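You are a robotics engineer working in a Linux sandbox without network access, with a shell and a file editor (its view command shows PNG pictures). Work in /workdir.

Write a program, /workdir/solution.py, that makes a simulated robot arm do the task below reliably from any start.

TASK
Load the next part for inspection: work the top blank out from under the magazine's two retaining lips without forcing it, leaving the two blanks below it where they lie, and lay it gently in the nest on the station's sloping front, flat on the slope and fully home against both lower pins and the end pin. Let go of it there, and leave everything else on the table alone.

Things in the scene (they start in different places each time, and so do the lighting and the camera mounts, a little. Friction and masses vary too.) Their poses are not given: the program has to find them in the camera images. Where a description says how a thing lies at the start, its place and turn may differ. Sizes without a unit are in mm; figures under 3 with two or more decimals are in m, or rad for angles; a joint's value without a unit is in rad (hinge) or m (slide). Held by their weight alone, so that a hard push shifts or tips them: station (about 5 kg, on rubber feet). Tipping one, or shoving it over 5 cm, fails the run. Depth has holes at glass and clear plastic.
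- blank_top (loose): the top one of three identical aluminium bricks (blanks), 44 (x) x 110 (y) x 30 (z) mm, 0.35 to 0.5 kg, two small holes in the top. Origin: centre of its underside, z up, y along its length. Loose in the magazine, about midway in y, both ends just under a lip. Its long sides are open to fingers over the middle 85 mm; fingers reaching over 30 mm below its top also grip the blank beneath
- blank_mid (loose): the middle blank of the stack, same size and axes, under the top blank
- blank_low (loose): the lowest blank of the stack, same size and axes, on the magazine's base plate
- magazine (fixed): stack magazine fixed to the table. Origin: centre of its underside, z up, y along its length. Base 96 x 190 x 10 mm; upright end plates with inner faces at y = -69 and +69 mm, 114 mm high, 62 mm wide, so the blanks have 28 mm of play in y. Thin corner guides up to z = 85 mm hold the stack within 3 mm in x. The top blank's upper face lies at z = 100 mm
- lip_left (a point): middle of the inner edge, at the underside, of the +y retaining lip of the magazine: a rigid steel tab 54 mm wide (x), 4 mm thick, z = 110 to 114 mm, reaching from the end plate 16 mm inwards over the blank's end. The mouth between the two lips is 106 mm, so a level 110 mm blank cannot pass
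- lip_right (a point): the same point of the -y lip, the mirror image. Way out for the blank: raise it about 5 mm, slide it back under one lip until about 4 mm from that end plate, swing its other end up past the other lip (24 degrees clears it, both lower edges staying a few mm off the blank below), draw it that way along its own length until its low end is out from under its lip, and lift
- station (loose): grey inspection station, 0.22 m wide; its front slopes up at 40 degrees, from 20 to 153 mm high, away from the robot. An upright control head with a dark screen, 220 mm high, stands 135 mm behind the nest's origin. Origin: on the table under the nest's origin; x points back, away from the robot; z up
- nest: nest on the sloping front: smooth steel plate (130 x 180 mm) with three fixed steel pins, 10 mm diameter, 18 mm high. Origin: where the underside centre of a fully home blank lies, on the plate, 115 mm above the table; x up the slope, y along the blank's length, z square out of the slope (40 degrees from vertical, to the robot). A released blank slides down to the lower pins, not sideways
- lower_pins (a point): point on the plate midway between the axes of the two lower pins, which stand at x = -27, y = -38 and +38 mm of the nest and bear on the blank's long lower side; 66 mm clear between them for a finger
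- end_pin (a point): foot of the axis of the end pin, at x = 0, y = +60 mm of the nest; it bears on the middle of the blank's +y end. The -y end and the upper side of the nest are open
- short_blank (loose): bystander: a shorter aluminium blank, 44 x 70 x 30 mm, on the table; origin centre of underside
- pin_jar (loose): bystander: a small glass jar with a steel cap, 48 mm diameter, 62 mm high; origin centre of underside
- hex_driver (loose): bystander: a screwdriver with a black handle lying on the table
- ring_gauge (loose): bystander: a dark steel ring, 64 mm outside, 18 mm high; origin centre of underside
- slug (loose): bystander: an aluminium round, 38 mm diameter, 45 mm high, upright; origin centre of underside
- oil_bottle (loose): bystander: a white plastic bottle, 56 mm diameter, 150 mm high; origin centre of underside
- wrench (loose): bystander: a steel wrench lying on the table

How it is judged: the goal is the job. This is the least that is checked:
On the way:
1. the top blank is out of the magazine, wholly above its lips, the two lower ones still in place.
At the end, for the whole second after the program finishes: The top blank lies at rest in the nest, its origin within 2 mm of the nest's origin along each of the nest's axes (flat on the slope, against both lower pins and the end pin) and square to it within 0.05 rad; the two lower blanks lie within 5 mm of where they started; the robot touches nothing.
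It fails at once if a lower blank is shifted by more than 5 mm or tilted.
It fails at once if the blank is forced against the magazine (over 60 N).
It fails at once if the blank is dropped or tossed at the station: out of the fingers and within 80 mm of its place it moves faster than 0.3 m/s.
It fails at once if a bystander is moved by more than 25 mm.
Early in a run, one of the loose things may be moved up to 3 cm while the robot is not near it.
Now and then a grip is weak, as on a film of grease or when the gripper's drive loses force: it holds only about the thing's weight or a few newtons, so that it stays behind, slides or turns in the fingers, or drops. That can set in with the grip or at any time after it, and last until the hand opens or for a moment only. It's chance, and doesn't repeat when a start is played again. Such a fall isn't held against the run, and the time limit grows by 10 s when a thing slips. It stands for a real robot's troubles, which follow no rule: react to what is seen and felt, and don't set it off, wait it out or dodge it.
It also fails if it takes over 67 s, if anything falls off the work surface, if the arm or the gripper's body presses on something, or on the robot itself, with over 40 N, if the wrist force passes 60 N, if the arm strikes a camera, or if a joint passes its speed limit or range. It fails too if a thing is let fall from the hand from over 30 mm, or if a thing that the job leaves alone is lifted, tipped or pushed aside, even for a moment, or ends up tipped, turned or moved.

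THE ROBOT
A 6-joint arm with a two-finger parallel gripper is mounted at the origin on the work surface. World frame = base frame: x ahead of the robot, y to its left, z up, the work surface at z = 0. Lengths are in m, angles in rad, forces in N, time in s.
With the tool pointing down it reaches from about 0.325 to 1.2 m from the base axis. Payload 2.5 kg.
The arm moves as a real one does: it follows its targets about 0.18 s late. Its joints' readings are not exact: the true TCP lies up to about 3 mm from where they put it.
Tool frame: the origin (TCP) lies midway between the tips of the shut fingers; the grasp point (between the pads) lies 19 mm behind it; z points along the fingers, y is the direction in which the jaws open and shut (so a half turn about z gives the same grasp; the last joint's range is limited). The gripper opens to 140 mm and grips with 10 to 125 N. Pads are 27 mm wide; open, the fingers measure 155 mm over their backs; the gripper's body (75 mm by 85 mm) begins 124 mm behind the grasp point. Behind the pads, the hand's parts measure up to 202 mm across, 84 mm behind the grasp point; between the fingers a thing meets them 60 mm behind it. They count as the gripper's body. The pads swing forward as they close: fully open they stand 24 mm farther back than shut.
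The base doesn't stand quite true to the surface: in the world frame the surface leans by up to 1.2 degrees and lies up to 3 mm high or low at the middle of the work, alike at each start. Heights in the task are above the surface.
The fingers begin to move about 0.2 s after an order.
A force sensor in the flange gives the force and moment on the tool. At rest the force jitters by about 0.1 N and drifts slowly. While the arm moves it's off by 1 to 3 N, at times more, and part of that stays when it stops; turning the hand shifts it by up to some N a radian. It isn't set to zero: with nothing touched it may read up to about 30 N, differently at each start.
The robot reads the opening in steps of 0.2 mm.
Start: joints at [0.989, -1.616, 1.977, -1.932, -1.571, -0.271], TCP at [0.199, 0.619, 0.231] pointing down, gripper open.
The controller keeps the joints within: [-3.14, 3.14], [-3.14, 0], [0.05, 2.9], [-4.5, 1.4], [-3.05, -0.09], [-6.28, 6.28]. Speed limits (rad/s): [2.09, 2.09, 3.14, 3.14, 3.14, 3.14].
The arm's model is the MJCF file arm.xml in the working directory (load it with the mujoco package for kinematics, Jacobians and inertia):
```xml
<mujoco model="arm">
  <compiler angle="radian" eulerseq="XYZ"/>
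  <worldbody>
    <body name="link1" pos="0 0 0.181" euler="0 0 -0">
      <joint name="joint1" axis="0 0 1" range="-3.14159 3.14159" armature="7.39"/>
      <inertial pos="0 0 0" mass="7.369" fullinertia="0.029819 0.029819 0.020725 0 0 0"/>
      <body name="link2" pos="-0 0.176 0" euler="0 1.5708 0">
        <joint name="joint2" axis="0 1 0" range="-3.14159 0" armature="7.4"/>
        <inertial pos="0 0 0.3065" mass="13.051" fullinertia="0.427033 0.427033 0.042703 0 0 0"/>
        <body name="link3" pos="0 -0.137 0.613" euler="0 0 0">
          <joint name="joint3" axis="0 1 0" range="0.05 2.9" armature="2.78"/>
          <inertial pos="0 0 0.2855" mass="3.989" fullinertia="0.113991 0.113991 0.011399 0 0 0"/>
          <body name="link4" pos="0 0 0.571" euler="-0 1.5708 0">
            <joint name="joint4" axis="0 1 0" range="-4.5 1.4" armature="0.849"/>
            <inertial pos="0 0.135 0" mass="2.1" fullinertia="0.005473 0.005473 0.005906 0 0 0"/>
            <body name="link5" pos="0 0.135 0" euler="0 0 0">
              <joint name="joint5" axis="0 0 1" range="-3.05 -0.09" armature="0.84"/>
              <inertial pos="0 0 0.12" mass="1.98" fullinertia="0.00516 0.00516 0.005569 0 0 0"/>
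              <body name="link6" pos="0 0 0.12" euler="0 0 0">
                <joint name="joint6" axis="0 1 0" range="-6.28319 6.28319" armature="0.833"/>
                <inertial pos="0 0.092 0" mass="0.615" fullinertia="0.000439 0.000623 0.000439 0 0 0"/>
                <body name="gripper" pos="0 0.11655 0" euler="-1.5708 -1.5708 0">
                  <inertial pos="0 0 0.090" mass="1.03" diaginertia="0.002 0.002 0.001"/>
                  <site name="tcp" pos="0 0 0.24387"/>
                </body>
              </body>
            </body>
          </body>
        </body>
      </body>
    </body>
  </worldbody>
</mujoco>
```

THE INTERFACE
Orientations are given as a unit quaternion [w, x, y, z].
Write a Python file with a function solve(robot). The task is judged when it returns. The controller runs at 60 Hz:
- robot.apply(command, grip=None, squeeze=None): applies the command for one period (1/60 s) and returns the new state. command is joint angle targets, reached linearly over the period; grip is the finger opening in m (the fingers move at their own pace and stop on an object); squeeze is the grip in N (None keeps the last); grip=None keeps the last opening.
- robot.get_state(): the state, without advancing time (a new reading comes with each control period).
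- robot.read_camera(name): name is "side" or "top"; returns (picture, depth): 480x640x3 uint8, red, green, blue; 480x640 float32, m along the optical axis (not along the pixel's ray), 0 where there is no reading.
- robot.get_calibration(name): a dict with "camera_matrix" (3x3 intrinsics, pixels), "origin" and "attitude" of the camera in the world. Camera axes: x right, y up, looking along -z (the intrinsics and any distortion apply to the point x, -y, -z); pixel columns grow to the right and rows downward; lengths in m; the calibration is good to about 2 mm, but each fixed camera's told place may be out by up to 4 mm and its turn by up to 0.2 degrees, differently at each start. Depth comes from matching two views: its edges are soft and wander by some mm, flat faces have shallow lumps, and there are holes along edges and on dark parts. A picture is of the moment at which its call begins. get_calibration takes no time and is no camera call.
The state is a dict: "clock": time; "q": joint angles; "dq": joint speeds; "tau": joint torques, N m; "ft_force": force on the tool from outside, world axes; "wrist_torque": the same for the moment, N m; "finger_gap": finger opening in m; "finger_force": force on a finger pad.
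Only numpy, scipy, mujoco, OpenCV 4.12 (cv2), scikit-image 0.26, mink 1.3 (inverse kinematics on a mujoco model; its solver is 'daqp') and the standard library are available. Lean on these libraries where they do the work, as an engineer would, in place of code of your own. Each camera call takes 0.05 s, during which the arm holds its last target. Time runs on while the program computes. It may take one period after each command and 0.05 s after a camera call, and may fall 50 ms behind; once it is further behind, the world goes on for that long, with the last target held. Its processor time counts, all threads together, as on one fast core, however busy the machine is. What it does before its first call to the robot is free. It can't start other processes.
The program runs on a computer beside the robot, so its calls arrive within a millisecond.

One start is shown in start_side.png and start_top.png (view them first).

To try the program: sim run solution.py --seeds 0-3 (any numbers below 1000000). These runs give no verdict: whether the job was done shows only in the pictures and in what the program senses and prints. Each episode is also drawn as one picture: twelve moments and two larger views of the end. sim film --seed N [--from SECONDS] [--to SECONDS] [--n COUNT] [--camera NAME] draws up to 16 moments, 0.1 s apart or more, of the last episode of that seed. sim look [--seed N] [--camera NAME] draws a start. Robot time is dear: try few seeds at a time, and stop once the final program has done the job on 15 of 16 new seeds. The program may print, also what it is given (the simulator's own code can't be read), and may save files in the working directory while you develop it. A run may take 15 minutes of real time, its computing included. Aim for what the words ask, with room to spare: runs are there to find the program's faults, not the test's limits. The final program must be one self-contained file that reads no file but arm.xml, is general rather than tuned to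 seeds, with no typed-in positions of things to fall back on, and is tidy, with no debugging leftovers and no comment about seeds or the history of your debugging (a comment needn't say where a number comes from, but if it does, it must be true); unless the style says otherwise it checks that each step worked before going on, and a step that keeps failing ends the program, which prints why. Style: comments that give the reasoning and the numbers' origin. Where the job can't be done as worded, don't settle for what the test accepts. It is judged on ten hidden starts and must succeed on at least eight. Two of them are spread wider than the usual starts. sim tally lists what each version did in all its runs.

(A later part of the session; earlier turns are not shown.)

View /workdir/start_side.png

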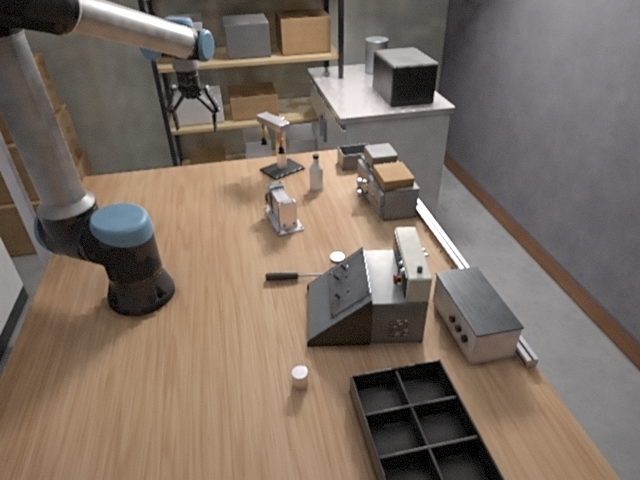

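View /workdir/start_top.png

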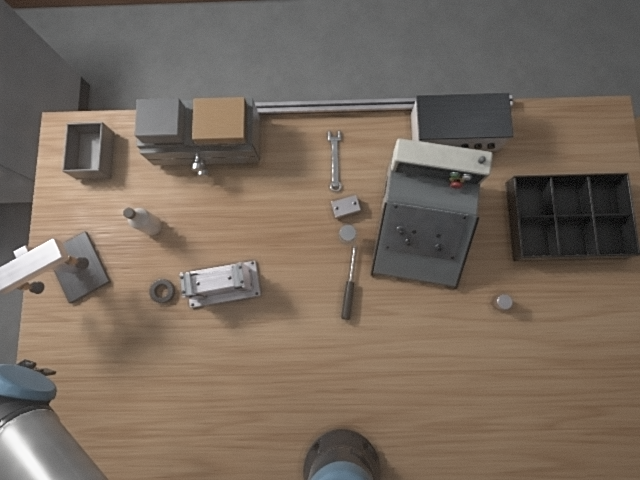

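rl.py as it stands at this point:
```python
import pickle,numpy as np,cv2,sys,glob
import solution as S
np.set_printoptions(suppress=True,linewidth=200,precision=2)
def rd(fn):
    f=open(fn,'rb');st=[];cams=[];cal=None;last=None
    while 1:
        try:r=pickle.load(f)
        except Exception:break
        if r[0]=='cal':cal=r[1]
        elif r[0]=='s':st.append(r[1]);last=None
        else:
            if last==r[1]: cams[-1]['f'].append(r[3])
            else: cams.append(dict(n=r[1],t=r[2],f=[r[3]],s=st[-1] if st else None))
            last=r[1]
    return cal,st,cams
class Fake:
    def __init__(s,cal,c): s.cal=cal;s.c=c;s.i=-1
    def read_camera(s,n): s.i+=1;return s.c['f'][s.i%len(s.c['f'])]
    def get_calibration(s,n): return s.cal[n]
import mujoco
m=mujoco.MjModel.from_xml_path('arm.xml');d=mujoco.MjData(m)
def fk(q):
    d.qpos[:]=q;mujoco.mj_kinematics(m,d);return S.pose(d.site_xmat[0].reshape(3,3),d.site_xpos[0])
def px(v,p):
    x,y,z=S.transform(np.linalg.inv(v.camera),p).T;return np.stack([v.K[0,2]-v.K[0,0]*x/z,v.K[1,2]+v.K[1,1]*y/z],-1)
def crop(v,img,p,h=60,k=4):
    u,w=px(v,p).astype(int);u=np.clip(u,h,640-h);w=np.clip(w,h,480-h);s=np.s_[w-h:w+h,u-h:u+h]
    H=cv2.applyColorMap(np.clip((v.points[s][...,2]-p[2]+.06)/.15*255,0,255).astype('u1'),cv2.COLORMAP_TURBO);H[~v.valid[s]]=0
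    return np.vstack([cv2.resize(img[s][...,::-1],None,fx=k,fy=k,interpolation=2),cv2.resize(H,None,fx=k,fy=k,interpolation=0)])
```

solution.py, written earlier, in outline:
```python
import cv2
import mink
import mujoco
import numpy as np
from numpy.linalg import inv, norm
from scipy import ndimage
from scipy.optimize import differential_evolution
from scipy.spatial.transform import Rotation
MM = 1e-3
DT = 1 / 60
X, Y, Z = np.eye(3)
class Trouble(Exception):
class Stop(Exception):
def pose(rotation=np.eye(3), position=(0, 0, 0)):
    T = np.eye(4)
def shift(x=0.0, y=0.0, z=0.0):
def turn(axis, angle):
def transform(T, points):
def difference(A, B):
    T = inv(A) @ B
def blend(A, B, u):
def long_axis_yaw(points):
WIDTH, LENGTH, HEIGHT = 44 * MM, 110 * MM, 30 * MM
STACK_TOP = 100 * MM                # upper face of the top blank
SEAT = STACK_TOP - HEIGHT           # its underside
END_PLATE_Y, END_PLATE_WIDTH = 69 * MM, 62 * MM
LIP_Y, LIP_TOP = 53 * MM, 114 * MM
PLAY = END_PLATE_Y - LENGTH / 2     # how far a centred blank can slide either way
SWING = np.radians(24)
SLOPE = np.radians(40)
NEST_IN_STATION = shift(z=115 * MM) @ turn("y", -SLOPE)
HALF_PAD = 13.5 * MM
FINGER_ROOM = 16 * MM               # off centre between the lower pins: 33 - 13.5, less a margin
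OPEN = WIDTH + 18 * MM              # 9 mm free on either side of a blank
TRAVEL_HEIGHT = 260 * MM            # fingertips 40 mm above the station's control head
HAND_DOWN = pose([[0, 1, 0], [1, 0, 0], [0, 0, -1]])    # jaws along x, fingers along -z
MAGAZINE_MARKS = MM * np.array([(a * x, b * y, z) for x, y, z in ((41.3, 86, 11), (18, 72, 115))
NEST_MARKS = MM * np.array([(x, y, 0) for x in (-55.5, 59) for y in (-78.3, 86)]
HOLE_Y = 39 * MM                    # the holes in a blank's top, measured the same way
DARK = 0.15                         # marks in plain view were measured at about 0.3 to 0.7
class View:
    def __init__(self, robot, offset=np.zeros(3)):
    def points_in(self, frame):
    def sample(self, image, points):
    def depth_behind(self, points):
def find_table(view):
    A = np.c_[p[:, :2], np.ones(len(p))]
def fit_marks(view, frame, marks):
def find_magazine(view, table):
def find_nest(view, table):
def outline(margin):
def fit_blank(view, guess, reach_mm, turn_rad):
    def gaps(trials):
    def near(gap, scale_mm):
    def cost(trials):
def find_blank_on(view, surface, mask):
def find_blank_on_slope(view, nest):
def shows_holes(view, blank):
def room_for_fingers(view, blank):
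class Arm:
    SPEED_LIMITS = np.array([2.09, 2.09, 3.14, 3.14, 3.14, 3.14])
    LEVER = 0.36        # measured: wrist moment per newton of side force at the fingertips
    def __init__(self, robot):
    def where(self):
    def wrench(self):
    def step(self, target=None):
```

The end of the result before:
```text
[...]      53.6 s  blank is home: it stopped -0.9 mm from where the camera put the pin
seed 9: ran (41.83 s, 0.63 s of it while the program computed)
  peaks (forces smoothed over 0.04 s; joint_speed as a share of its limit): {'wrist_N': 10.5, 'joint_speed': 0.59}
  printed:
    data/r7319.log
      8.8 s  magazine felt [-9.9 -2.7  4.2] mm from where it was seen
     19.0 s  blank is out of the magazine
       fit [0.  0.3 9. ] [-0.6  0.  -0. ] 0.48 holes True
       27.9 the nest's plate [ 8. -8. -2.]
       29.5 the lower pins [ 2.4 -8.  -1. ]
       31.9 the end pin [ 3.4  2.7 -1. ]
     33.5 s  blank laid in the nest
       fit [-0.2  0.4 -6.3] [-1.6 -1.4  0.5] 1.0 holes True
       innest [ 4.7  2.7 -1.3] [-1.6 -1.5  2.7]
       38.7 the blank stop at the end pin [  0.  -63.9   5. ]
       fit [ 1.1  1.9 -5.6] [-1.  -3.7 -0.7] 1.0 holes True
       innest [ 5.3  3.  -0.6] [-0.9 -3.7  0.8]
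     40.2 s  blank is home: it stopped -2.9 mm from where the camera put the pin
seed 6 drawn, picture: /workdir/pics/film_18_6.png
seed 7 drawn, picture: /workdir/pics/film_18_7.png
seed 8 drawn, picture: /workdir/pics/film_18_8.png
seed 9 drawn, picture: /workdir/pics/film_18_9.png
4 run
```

```bash
cd /workdir; cat > a4.py <<'E'
from rl import *
from solution import *
cal,st,cams=rd(f'data/r{sys.argv[1]}.log');t0,t1,k=map(float,sys.argv[2:5]);v=View(Fake(cal,cams[0]));T=find_table(v);M=find_magazine(v,T)
if len(sys.argv)>5: M=shift(*np.array(eval(sys.argv[5]))*MM)@M
for s in st[::int(k)]:
    if t0<s['clock']<t1:
        p,r=difference(M,fk(s['q'])@inv(HAND_DOWN));print('%.2f'%s['clock'],(p*1e3).round(1),np.degrees(r[0]).round(1),((s['ft_force']-st[0]['ft_force'])@M[:3,:3]).round(1),((s['wrist_torque']-st[0]['wrist_torque'])@M[:3,:3]).round(2),'%.1f %.0f'%(s['finger_gap']*1e3,s['finger_force']))
E
python a4.py 6416 12.5 20 5 '[-2.9,1.4,-6.4]'| tr -s ' '; echo; python a4.py 6515 14 28.5 12 '[-.8,1.4,-4.7]'| tr -s ' '; sim tally | tail -2
```

```text
12.56 [ 0. -0. 75.] 0.0 [ 2.2 -0.8 0.2] [-0.09 -0.04 0.03] 62.0 0
12.64 [ 0. -0. 75.] 0.0 [ 2.4 -0.9 0.2] [-0.07 -0.03 0.03] 62.0 0
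12.72 [ 0. -0. 75.] -0.0 [ 2.4 -1. 0.3] [-0.08 -0.05 0.05] 52.1 0
12.81 [ 0.3 -0. 75.2] 0.0 [ 2.9 -1. -0.1] [-0.11 -0.19 0.04] 43.1 21
12.89 [ 0.3 -0. 75.2] 0.0 [ 2.7 -0.8 1.6] [-0.07 -0.21 0.04] 43.1 21
12.97 [ 0.5 0. 75.4] 0.0 [ 3.5 -1.2 1.7] [-0.17 -0.26 0.06] 41.9 51
13.06 [ 0.5 -0. 75.4] 0.0 [ 3. -1. 3.6] [-0.11 -0.16 0.05] 41.9 51
13.14 [ 0.5 0. 75.4] 0.0 [ 3.1 -1.1 3.9] [-0.11 -0.15 0.06] 41.9 51
13.22 [ 0.5 0. 75.4] 0.0 [ 3.4 -0.9 3.1] [-0.09 -0.33 0.06] 41.9 51
13.31 [ 0.3 -0. 75.4] 0.0 [ 3. -0.6 -0.8] [-0.08 -0.17 0.05] 41.9 51
13.39 [-0.2 -0. 75.8] -0.0 [ 1.9 -0.9 -3.5] [-0.08 -0.04 0.04] 41.9 50
13.47 [-0.3 -0. 76.9] -0.0 [ 2.1 -1.5 -3.3] [-0.1 -0.05 0.04] 41.9 49
13.56 [-0.3 -0. 78.1] -0.0 [ 2.3 -1.5 -3.2] [-0.08 0. 0.05] 41.9 49
13.64 [-0.2 -0. 79. ] -0.0 [ 2.2 -1.1 -3.1] [-0.1 -0.01 0.04] 41.7 49
13.72 [-0.2 -0. 79.5] -0.0 [ 2. -0.5 -3.5] [-0.07 -0.06 0.04] 41.7 49
13.81 [-0.2 -0. 79.6] -0.0 [ 2.7 -0.5 -3.1] [-0.08 -0.04 0.02] 41.7 49
13.89 [-0.2 -0. 79.7] -0.0 [ 2.3 -0.6 -3.5] [-0.07 -0.05 0.05] 41.7 49
13.97 [-0.3 -0. 79.7] -0.0 [ 2.4 -0.9 -3.6] [-0.07 -0.03 0.03] 41.7 49
14.06 [-0.3 -0. 79.7] -0.0 [ 2.3 -0.7 -3.6] [-0.09 -0.04 0.03] 41.7 49
14.14 [-0.3 0.2 79.7] -0.0 [ 1.9 -1. -3.9] [-0.11 -0.02 0.03] 41.7 49
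14.22 [-0.3 0.8 79.7] -0.0 [ 2.3 -1.2 -3.8] [-0.1 -0.03 0.04] 41.7 49
14.31 [-0.3 1.5 79.7] -0.0 [ 2.2 -1.1 -3.7] [-0.09 -0.03 0.02] 41.7 49
14.39 [-0.3 2.3 79.7] -0.0 [ 2.4 -1.2 -3.7] [-0.1 -0.03 0.05] 41.7 49
14.47 [-0.3 3.1 79.7] -0.0 [ 2.6 -0.6 -3.4] [-0.1 -0.04 0.05] 41.7 49
14.56 [-0.3 3.9 79.7] -0.0 [ 2. -0.7 -3.4] [-0.09 -0.03 0.02] 41.7 49
14.64 [-0.3 4.7 79.7] -0.0 [ 2.1 -1.3 -3.6] [-0.1 -0.03 0.03] 41.7 49
14.72 [-0.3 5.5 79.7] -0.0 [ 2.5 -1.1 -3.9] [-0.09 -0.04 0.05] 41.7 49
14.81 [-0.3 6.4 79.7] -0.0 [ 2.5 -0.7 -3.9] [-0.09 -0.03 0.06] 41.7 49
14.89 [-0.3 7.2 79.7] -0.0 [ 1.8 -1.4 -4.1] [-0.11 -0.03 0.04] 41.7 49
14.97 [-0.3 8.1 79.7] -0.0 [ 1.9 -1. -3.5] [-0.08 -0.04 0.05] 41.7 49
15.06 [-0.3 8.9 79.7] -0.0 [ 1.9 -0.8 -3.3] [-0.1 -0.03 0.05] 41.7 49
15.14 [-0.3 9.7 79.7] -0.0 [ 2.3 -1.2 -3.7] [-0.09 -0.02 0.05] 41.7 49
15.22 [-0.3 10.6 79.7] -0.0 [ 2. -1.2 -3.8] [-0.09 -0.04 0.03] 41.7 49
15.31 [-0.3 11.4 79.7] -0.0 [ 2. -0.9 -3.7] [-0.09 -0.03 0.05] 41.7 49
15.39 [-0.3 12.2 79.7] -0.0 [ 1.8 -1. -3.8] [-0.1 -0.01 0.04] 41.7 49
15.47 [-0.3 13.1 79.7] -0.0 [ 2.1 -1. -3.1] [-0.09 -0.03 0.04] 41.7 49
15.56 [-0.2 13.8 79.7] -0.0 [ 2. -4.5 -0.9] [-1.3 0.21 0.11] 41.7 50
15.64 [-0.2 13. 79.8] -0.0 [ 2.2 -0.2 -1.6] [ 0.06 -0. 0.03] 41.7 49
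15.72 [-0.1 11.2 79.8] 0.0 [ 2.2 -1.1 -2. ] [-0.03 0. 0.03] 41.7 49
15.81 [-0.2 10.2 79.8] -0.0 [ 2.3 -0.9 -2.2] [-0.02 0. 0.01] 41.7 49
15.89 [-0.2 9.8 79.8] 0.0 [ 2.3 -0.4 -2. ] [ 0.01 -0. 0.03] 41.7 49
15.97 [-0.2 9.6 79.8] -0.0 [ 2. -0.4 -2.3] [ 0. -0. 0.04] 41.7 49
16.06 [-0.2 9.6 79.8] -0.0 [ 2.2 -0.5 -2. ] [-0.01 -0. 0.04] 41.7 49
16.14 [-0.2 9.6 79.8] -0.0 [ 2.4 -0.5 -2.7] [-0.02 -0.05 0.04] 41.7 49
16.23 [-0.2 9.5 79.9] -0.2 [ 2.3 -0.9 -2.4] [-0.02 -0. 0.05] 41.7 49
16.31 [-0.2 9.3 80.2] -0.5 [ 1.9 -0.6 -3. ] [-0.01 0.05 0.03] 41.7 49
16.39 [-0.2 9. 80.7] -1.1 [ 1.8 -0.5 -2.8] [0.03 0.02 0.02] 41.7 49
16.48 [-0.3 8.7 81.4] -1.9 [ 2.1 -0. -3.6] [ 0.04 -0.04 0.03] 41.7 50
16.56 [-0.3 8.3 82.2] -2.8 [ 1.8 -1.3 -3.5] [ 0.1 -0.03 0.05] 41.7 50
16.64 [-0.3 7.8 83.2] -4.0 [ 1.9 -0.5 -4. ] [ 0.17 -0.03 0.03] 41.7 50
16.73 [-0.3 7.4 84.4] -5.3 [ 2.4 -0.4 -2.8] [ 0.27 -0.02 0.02] 41.7 50
16.81 [-0.3 6.9 85.6] -6.8 [ 1.8 -0.7 -2.6] [ 0.36 -0.04 0.02] 41.7 50
16.89 [-0.3 6.4 87. ] -8.3 [ 2.2 0.3 -2.5] [ 0.51 -0.03 0.03] 41.7 50
16.98 [-0.3 6. 88.5] -9.9 [ 2.2 0. -1.7] [ 0.7 -0. 0.03] 41.7 50
17.06 [-0.2 5.6 89.9] -11.5 [2.4 1. 0.2] [0.89 0.01 0.04] 41.7 50
17.14 [-0.2 5.3 91.4] -13.2 [2.5 1.5 0.6] [1.14 0.02 0.02] 41.7 50
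17.23 [-0.1 5.1 92.9] -14.8 [1.8 1.4 1.9] [1.24 0.03 0.02] 41.7 50
17.31 [-0. 4.8 94.3] -16.4 [1.9 1.1 1.5] [1.31 0.01 0.02] 41.7 50
17.39 [ 0. 4.7 95.6] -17.9 [2.5 1.8 1.6] [1.35 0.02 0.02] 41.7 50
17.48 [ 0. 4.5 96.7] -19.3 [1.7 0.6 1.4] [1.42 0.03 0.02] 41.7 50
17.56 [ 0.1 4.5 97.8] -20.5 [1.8 1.6 2.4] [1.44 0.04 0.02] 41.7 50
17.64 [ 0.1 4.4 98.7] -21.6 [1.6 1.5 2.6] [1.48 0.02 0.01] 41.7 50
17.73 [ 0.1 4.4 99.5] -22.5 [2. 2.3 2.3] [1.5 0.02 0.03] 41.7 50
17.81 [ 0.1 4.4 100. ] -23.2 [1.8 2. 2.1] [1.53 0.03 0.02] 41.7 50
17.89 [ 0.1 4.4 100.4] -23.6 [1.5 2.1 2.2] [1.53 0.03 0.02] 41.7 50
17.98 [ 0.1 4.2 100.6] -23.8 [2. 1.6 1.7] [1.58 0.01 0.03] 41.7 50
18.06 [ 0.1 3.6 100.9] -23.9 [2.6 1.6 0. ] [ 1.62 -0.04 0.04] 41.7 50
18.14 [ -0.1 2.5 101.2] -24.0 [ 1.7 1.3 -1.1] [1.63 0.02 0.01] 41.7 50
18.23 [ -0.2 0.8 101.9] -24.0 [ 2. -0.2 -2.5] [ 1.43 -0. 0.02] 41.7 50
18.31 [ -0.2 0.1 102.5] -23.8 [ 1.8 21.4 -5.6] [9.23 0.14 0.04] 41.7 50
18.39 [ -0.3 0.4 102.3] -23.9 [ 2.4 12.5 -3.3] [ 5.5 -0.1 0.13] 41.7 50
18.48 [ -0.3 0.6 102.1] -23.9 [ 2.7 7.2 -1.8] [ 3.46 -0.13 0.15] 41.7 50
18.56 [ -0.3 0.7 102. ] -23.9 [ 2.5 4.8 -1.4] [ 2.71 -0.11 0.13] 41.7 50
18.64 [ -0.3 0.7 101.8] -23.9 [ 2.6 4.2 -2. ] [ 2.49 -0.12 0.12] 41.7 50
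18.73 [ -0.4 0.7 101.8] -23.9 [ 2.6 3.8 -1.6] [ 2.43 -0.08 0.1 ] 41.7 50
18.81 [ -0.4 0.7 101.8] -24.0 [ 2.6 3.4 -1.7] [ 2.39 -0.09 0.1 ] 41.7 50
18.89 [ -0.4 0.7 101.8] -24.0 [ 2.9 3.1 -2.5] [ 2.27 -0.14 0.12] 42.2 39
18.98 [ -0.4 0.7 101.7] -24.0 [ 2.2 2.3 -2.8] [ 2.23 -0.11 0.11] 42.9 21
19.06 [ -0.5 0.6 101.7] -24.0 [ 2.3 2.2 -2.8] [ 2.09 -0.05 0.07] 43.6 8
19.14 [ -0.4 0.5 101.8] -24.0 [ 2.1 -0.1 1.6] [ 0.86 -0.02 0.02] 44.4 0
19.23 [ -0.2 0.5 102. ] -24.0 [ 2.5 -0. 1.5] [ 0.88 -0.01 0.04] 45.1 0
19.31 [ -0.2 0.5 102. ] -24.0 [2.2 0.3 1.4] [ 0.87 -0.01 0.02] 45.8 0
19.39 [ -0.2 0.5 102. ] -24.0 [2.3 0.4 1.2] [ 0.87 -0.02 0.03] 59.7 0
19.48 [ -0.2 0.5 102. ] -24.0 [2.2 0.3 1.4] [ 0.88 -0.02 0.03] 62.0 0
19.56 [ -0.3 0.6 102.3] -24.0 [ 2.2 -0.3 0.6] [ 0.88 -0.02 0.03] 62.0 0
19.64 [ -0.3 1.3 103.9] -24.0 [2.2 0.5 1.3] [0.87 0. 0.02] 62.0 0
19.73 [ -0.3 2.9 107.5] -24.0 [2. 0.6 1.4] [ 0.87 -0.01 0.02] 62.0 0
19.81 [ -0.3 5.3 112.9] -24.0 [2.1 0.2 1.6] [ 0.87 -0.01 0.02] 62.0 0
19.89 [ -0.2 8.3 119.4] -24.0 [1.5 0.5 2.6] [ 0.87 -0. 0.03] 62.0 0
19.98 [ -0.1 11.4 126.6] -24.0 [ 2.5 -0.1 1.8] [ 0.87 -0.01 0.03] 62.0 0

14.06 [ 0.3 -0.2 75.4] -0.0 [-1. -0. 1.4] [-0.21 -0.3 0.23] 41.9 52
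14.26 [-0.3 0.3 76.5] 0.0 [-2.1 0.8 -3.6] [0.03 0.06 0.24] 41.9 51
14.46 [-0.3 0.2 79.1] 0.0 [-1.8 1.5 -3.9] [0.03 0.06 0.24] 41.9 51
14.66 [-0.3 0.3 79.6] 0.0 [-2. 0.7 -3.7] [ 0.04 -0.05 0.24] 41.9 50
14.86 [-0.2 0.2 79.7] 0.0 [-1.8 0.8 -2.9] [0.01 0.04 0.23] 41.9 46
15.06 [-0.3 -0.2 79.7] 0.0 [-2. 0.9 -2.9] [0.12 0.06 0.24] 41.9 46
15.26 [-0.3 -1.9 79.7] 0.0 [-1.4 1.1 -3.1] [0.1 0.07 0.25] 41.9 46
15.46 [-0.3 -3.8 79.7] 0.0 [-2.3 1.3 -3. ] [0.09 0.06 0.23] 41.9 46
15.66 [-0.3 -5.8 79.7] 0.0 [-1.7 1.5 -3. ] [0.08 0.06 0.23] 41.9 46
15.86 [-0.3 -7.8 79.7] 0.0 [-1.6 1.2 -3.5] [0.08 0.05 0.25] 41.9 46
16.06 [-0.3 -9.8 79.7] 0.0 [-1.9 1. -3.1] [0.09 0.08 0.23] 41.9 46
16.26 [ -0.3 -11.8 79.7] 0.0 [-1.5 0.9 -3.5] [0.07 0.06 0.24] 41.9 46
16.46 [ -0.3 -13.8 79.7] 0.0 [-1.8 1. -3.3] [0.07 0.05 0.23] 41.9 46
16.66 [ -0.2 -15.7 79.7] 0.0 [-2. 5. 0.2] [1.45 0.18 0.2 ] 41.9 46
16.86 [ -0.2 -12.5 79.8] 0.0 [-1.7 1.1 -2.1] [-0.01 0.08 0.23] 41.9 46
17.06 [ -0.2 -11.5 79.8] 0.0 [-1.9 0.5 -2.6] [-0.04 0.08 0.23] 41.9 46
17.26 [ -0.3 -11.3 79.8] 0.1 [-2.1 0.9 -2.9] [-0.03 0.14 0.23] 41.9 45
17.46 [ -0.3 -10.8 80.5] 1.0 [-1.8 0.7 -3.5] [-0.09 0.06 0.24] 41.7 50
17.66 [ -0.3 -10. 82.3] 3.1 [-2.3 1.2 -4. ] [-0.2 0.06 0.25] 41.7 50
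17.86 [-0.2 -8.9 85. ] 6.2 [-1.2 0.4 -2.7] [-0.47 0.06 0.25] 41.7 50
18.06 [-0.1 -8. 88.2] 9.9 [-1.7 0.3 -0.1] [-0.93 0.06 0.25] 41.7 50
18.26 [ 0. -7.3 91.7] 13.8 [-2.1 -1.1 0.9] [-1.33 0.04 0.26] 41.7 51
18.46 [ 0.1 -6.8 94.8] 17.6 [-1.9 -0.5 1.7] [-1.48 0.03 0.28] 41.7 51
18.66 [ 0.1 -6.5 97.4] 20.7 [-1.8 -1.3 2.9] [-1.55 0.03 0.28] 41.7 51
18.86 [ 0.1 -6.4 99.2] 22.9 [-2.3 -1.4 3.3] [-1.62 0.04 0.27] 41.7 51
19.06 [ 0.1 -6.3 99.9] 23.8 [-2.2 -0.9 2.6] [-1.65 -0.01 0.27] 41.7 51
19.26 [ -0.1 -3.7 100.8] 24.0 [-2.1 -0.1 -1.3] [-1.65 0.01 0.28] 41.7 50
19.46 [ -0.2 1.4 102.7] 24.0 [-1.6 0.4 -2.4] [-1.45 0.02 0.27] 41.7 50
19.66 [ -0.2 7.2 105.3] 24.0 [-1.5 1.5 -2. ] [-1.42 0.02 0.28] 41.7 50
19.86 [ -0.2 11.9 107.5] 24.0 [-1.3 1. -2.8] [-1.41 0.02 0.27] 41.7 50
20.06 [ -0.3 14. 108.8] 24.0 [-1.5 1.5 -2.7] [-1.44 0.02 0.29] 41.7 50
20.26 [ -0.3 14.3 115.1] 24.0 [-2.3 1.5 -3. ] [-1.44 0.03 0.29] 41.7 50
20.46 [ -0.2 14.2 127.9] 24.0 [-1. 1.7 -2.6] [-1.43 0.02 0.29] 41.7 50
20.66 [ -0.2 14.2 143.1] 24.0 [-1.7 1.6 -3.2] [-1.41 0.01 0.29] 41.7 50
20.86 [ -0.1 14.1 156.2] 24.0 [-2.3 1.2 -1.8] [-1.4 0.03 0.27] 41.7 50
21.06 [ -0.1 14.1 162.5] 24.0 [-2.4 1. -2.4] [-1.4 0.04 0.28] 41.7 50
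21.26 [ -0.2 14.2 163.4] 24.0 [-1.7 1.4 -2.9] [-1.43 0.03 0.28] 41.7 50
21.71 [ -0.3 14.2 163.5] 24.0 [-1.5 1.1 -2.7] [-1.45 -0.03 0.26] 41.7 50
21.91 [ -3.8 15.7 166.2] 23.2 [-0.7 1.4 -2.1] [-1.47 -0. 0.26] 41.7 50
22.11 [-12.5 22.1 173.6] 21.0 [-2.1 0.3 -3.8] [-1.39 0.26 0.28] 41.7 50
22.31 [-22.2 38.3 182.5] 17.5 [-3.3 1. -2.7] [-1.23 0.63 0.28] 41.7 50
22.51 [-27.8 68.6 189.1] 13.2 [-1.7 0. -2.3] [-0.98 1.05 0.31] 41.7 50
22.71 [-25.9 114.5 190.4] 8.3 [-2.1 1.9 -3.8] [-0.64 1.41 0.29] 41.7 50
22.91 [-15.9 172.7 185.6] 3.4 [-0.3 2. -3. ] [-0.27 1.73 0.3 ] 41.7 50
23.11 [ -0.6 235.5 176.8] -0.9 [-2.2 1.7 -3.2] [0.11 1.99 0.35] 41.7 50
23.31 [ 15. 291.5 168.3] -4.1 [-0.5 3.2 -4.5] [0.45 2.19 0.43] 41.7 50
23.51 [ 25. 326.9 162.7] -5.9 [ 0.1 2.2 -3.9] [0.66 2.27 0.51] 41.7 50
23.71 [ 27.5 335.6 161.6] -6.3 [-0.5 0.3 -3.4] [0.44 2.28 0.33] 41.7 50
23.91 [ 27.8 336.4 161.7] -6.3 [-0.1 0.4 -3.5] [0.41 2.29 0.3 ] 41.7 50
24.11 [ 27.9 336.5 161.7] -6.3 [-0.1 0.4 -3.3] [0.39 2.3 0.3 ] 41.7 50
24.53 [ 27.9 336.5 161.6] -6.3 [-0.4 0.3 -3.3] [0.39 2.3 0.3 ] 41.7 50
24.73 [ 29.3 336. 159.9] -6.3 [-0.5 0.6 -3. ] [0.39 2.29 0.31] 41.7 50
24.93 [ 31. 335.4 157.7] -6.3 [ 0.2 -0.3 -3. ] [0.39 2.29 0.29] 41.7 50
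25.13 [ 34.4 334.4 153.6] -6.3 [ 0.4 1. -2.6] [0.39 2.29 0.3 ] 41.7 50
25.33 [ 40.1 332.5 146.4] -6.3 [-0.3 0.1 -2.1] [0.39 2.29 0.31] 41.7 50
25.53 [ 46.1 330.5 138.8] -6.3 [ 0.7 -0.4 -3.9] [0.4 2.29 0.32] 41.7 50
25.73 [ 50. 329.2 133.8] -6.3 [-0.2 0.8 -3.4] [0.39 2.31 0.3 ] 41.7 50
25.93 [ 50.9 328.9 132.7] -6.3 [-0.1 0.6 -3.7] [0.38 2.29 0.3 ] 41.7 50
26.13 [ 51.1 328.9 132.6] -6.3 [-0.4 0.6 -3.1] [0.39 2.29 0.28] 41.7 50
26.33 [ 51.1 328.9 132.6] -6.3 [-0. 0.5 -3.4] [0.39 2.29 0.3 ] 41.7 50
26.53 [ 51.1 328.8 132.5] -6.3 [-0.2 0.6 -3.1] [0.38 2.3 0.3 ] 41.7 50
26.73 [ 51.8 328.6 131.7] -6.3 [-0.1 0.3 -3.2] [0.38 2.27 0.3 ] 41.7 50
26.93 [ 52.8 328.3 130.5] -6.3 [-0.3 0.6 -3.2] [0.38 2.28 0.3 ] 41.7 50
27.13 [ 53.7 328. 129.3] -6.3 [ 0.3 0.3 -3.1] [0.39 2.28 0.29] 41.7 50
27.33 [ 54.7 327.7 128. ] -6.3 [-0.1 0.1 -2.7] [0.38 2.29 0.3 ] 41.7 50
27.53 [ 55.7 327.3 126.8] -6.3 [-0.2 0.4 -3.4] [0.38 2.28 0.32] 41.7 50
27.73 [ 56.2 327.2 126.2] -6.4 [-7.5 2.3 3.8] [0.38 2.97 0.1 ] 41.7 51
27.93 [ 55.8 327.3 126.8] -6.3 [-0.1 0.3 -3.4] [0.4 2.27 0.31] 41.7 50
28.13 [ 55.6 327.4 126.8] -6.3 [-0.3 0.8 -3.4] [0.39 2.3 0.3 ] 41.7 50
28.33 [ 55.6 327.4 126.8] -6.3 [-0.5 0.6 -3.5] [0.38 2.29 0.3 ] 41.7 50
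version 6, dev.py: 4 runs, on seeds 6-9; peak wrist force 20 N, highest fall 9 mm, largest shift of a thing to be left alone 8 mm
The program as it stands hasn't run.
```

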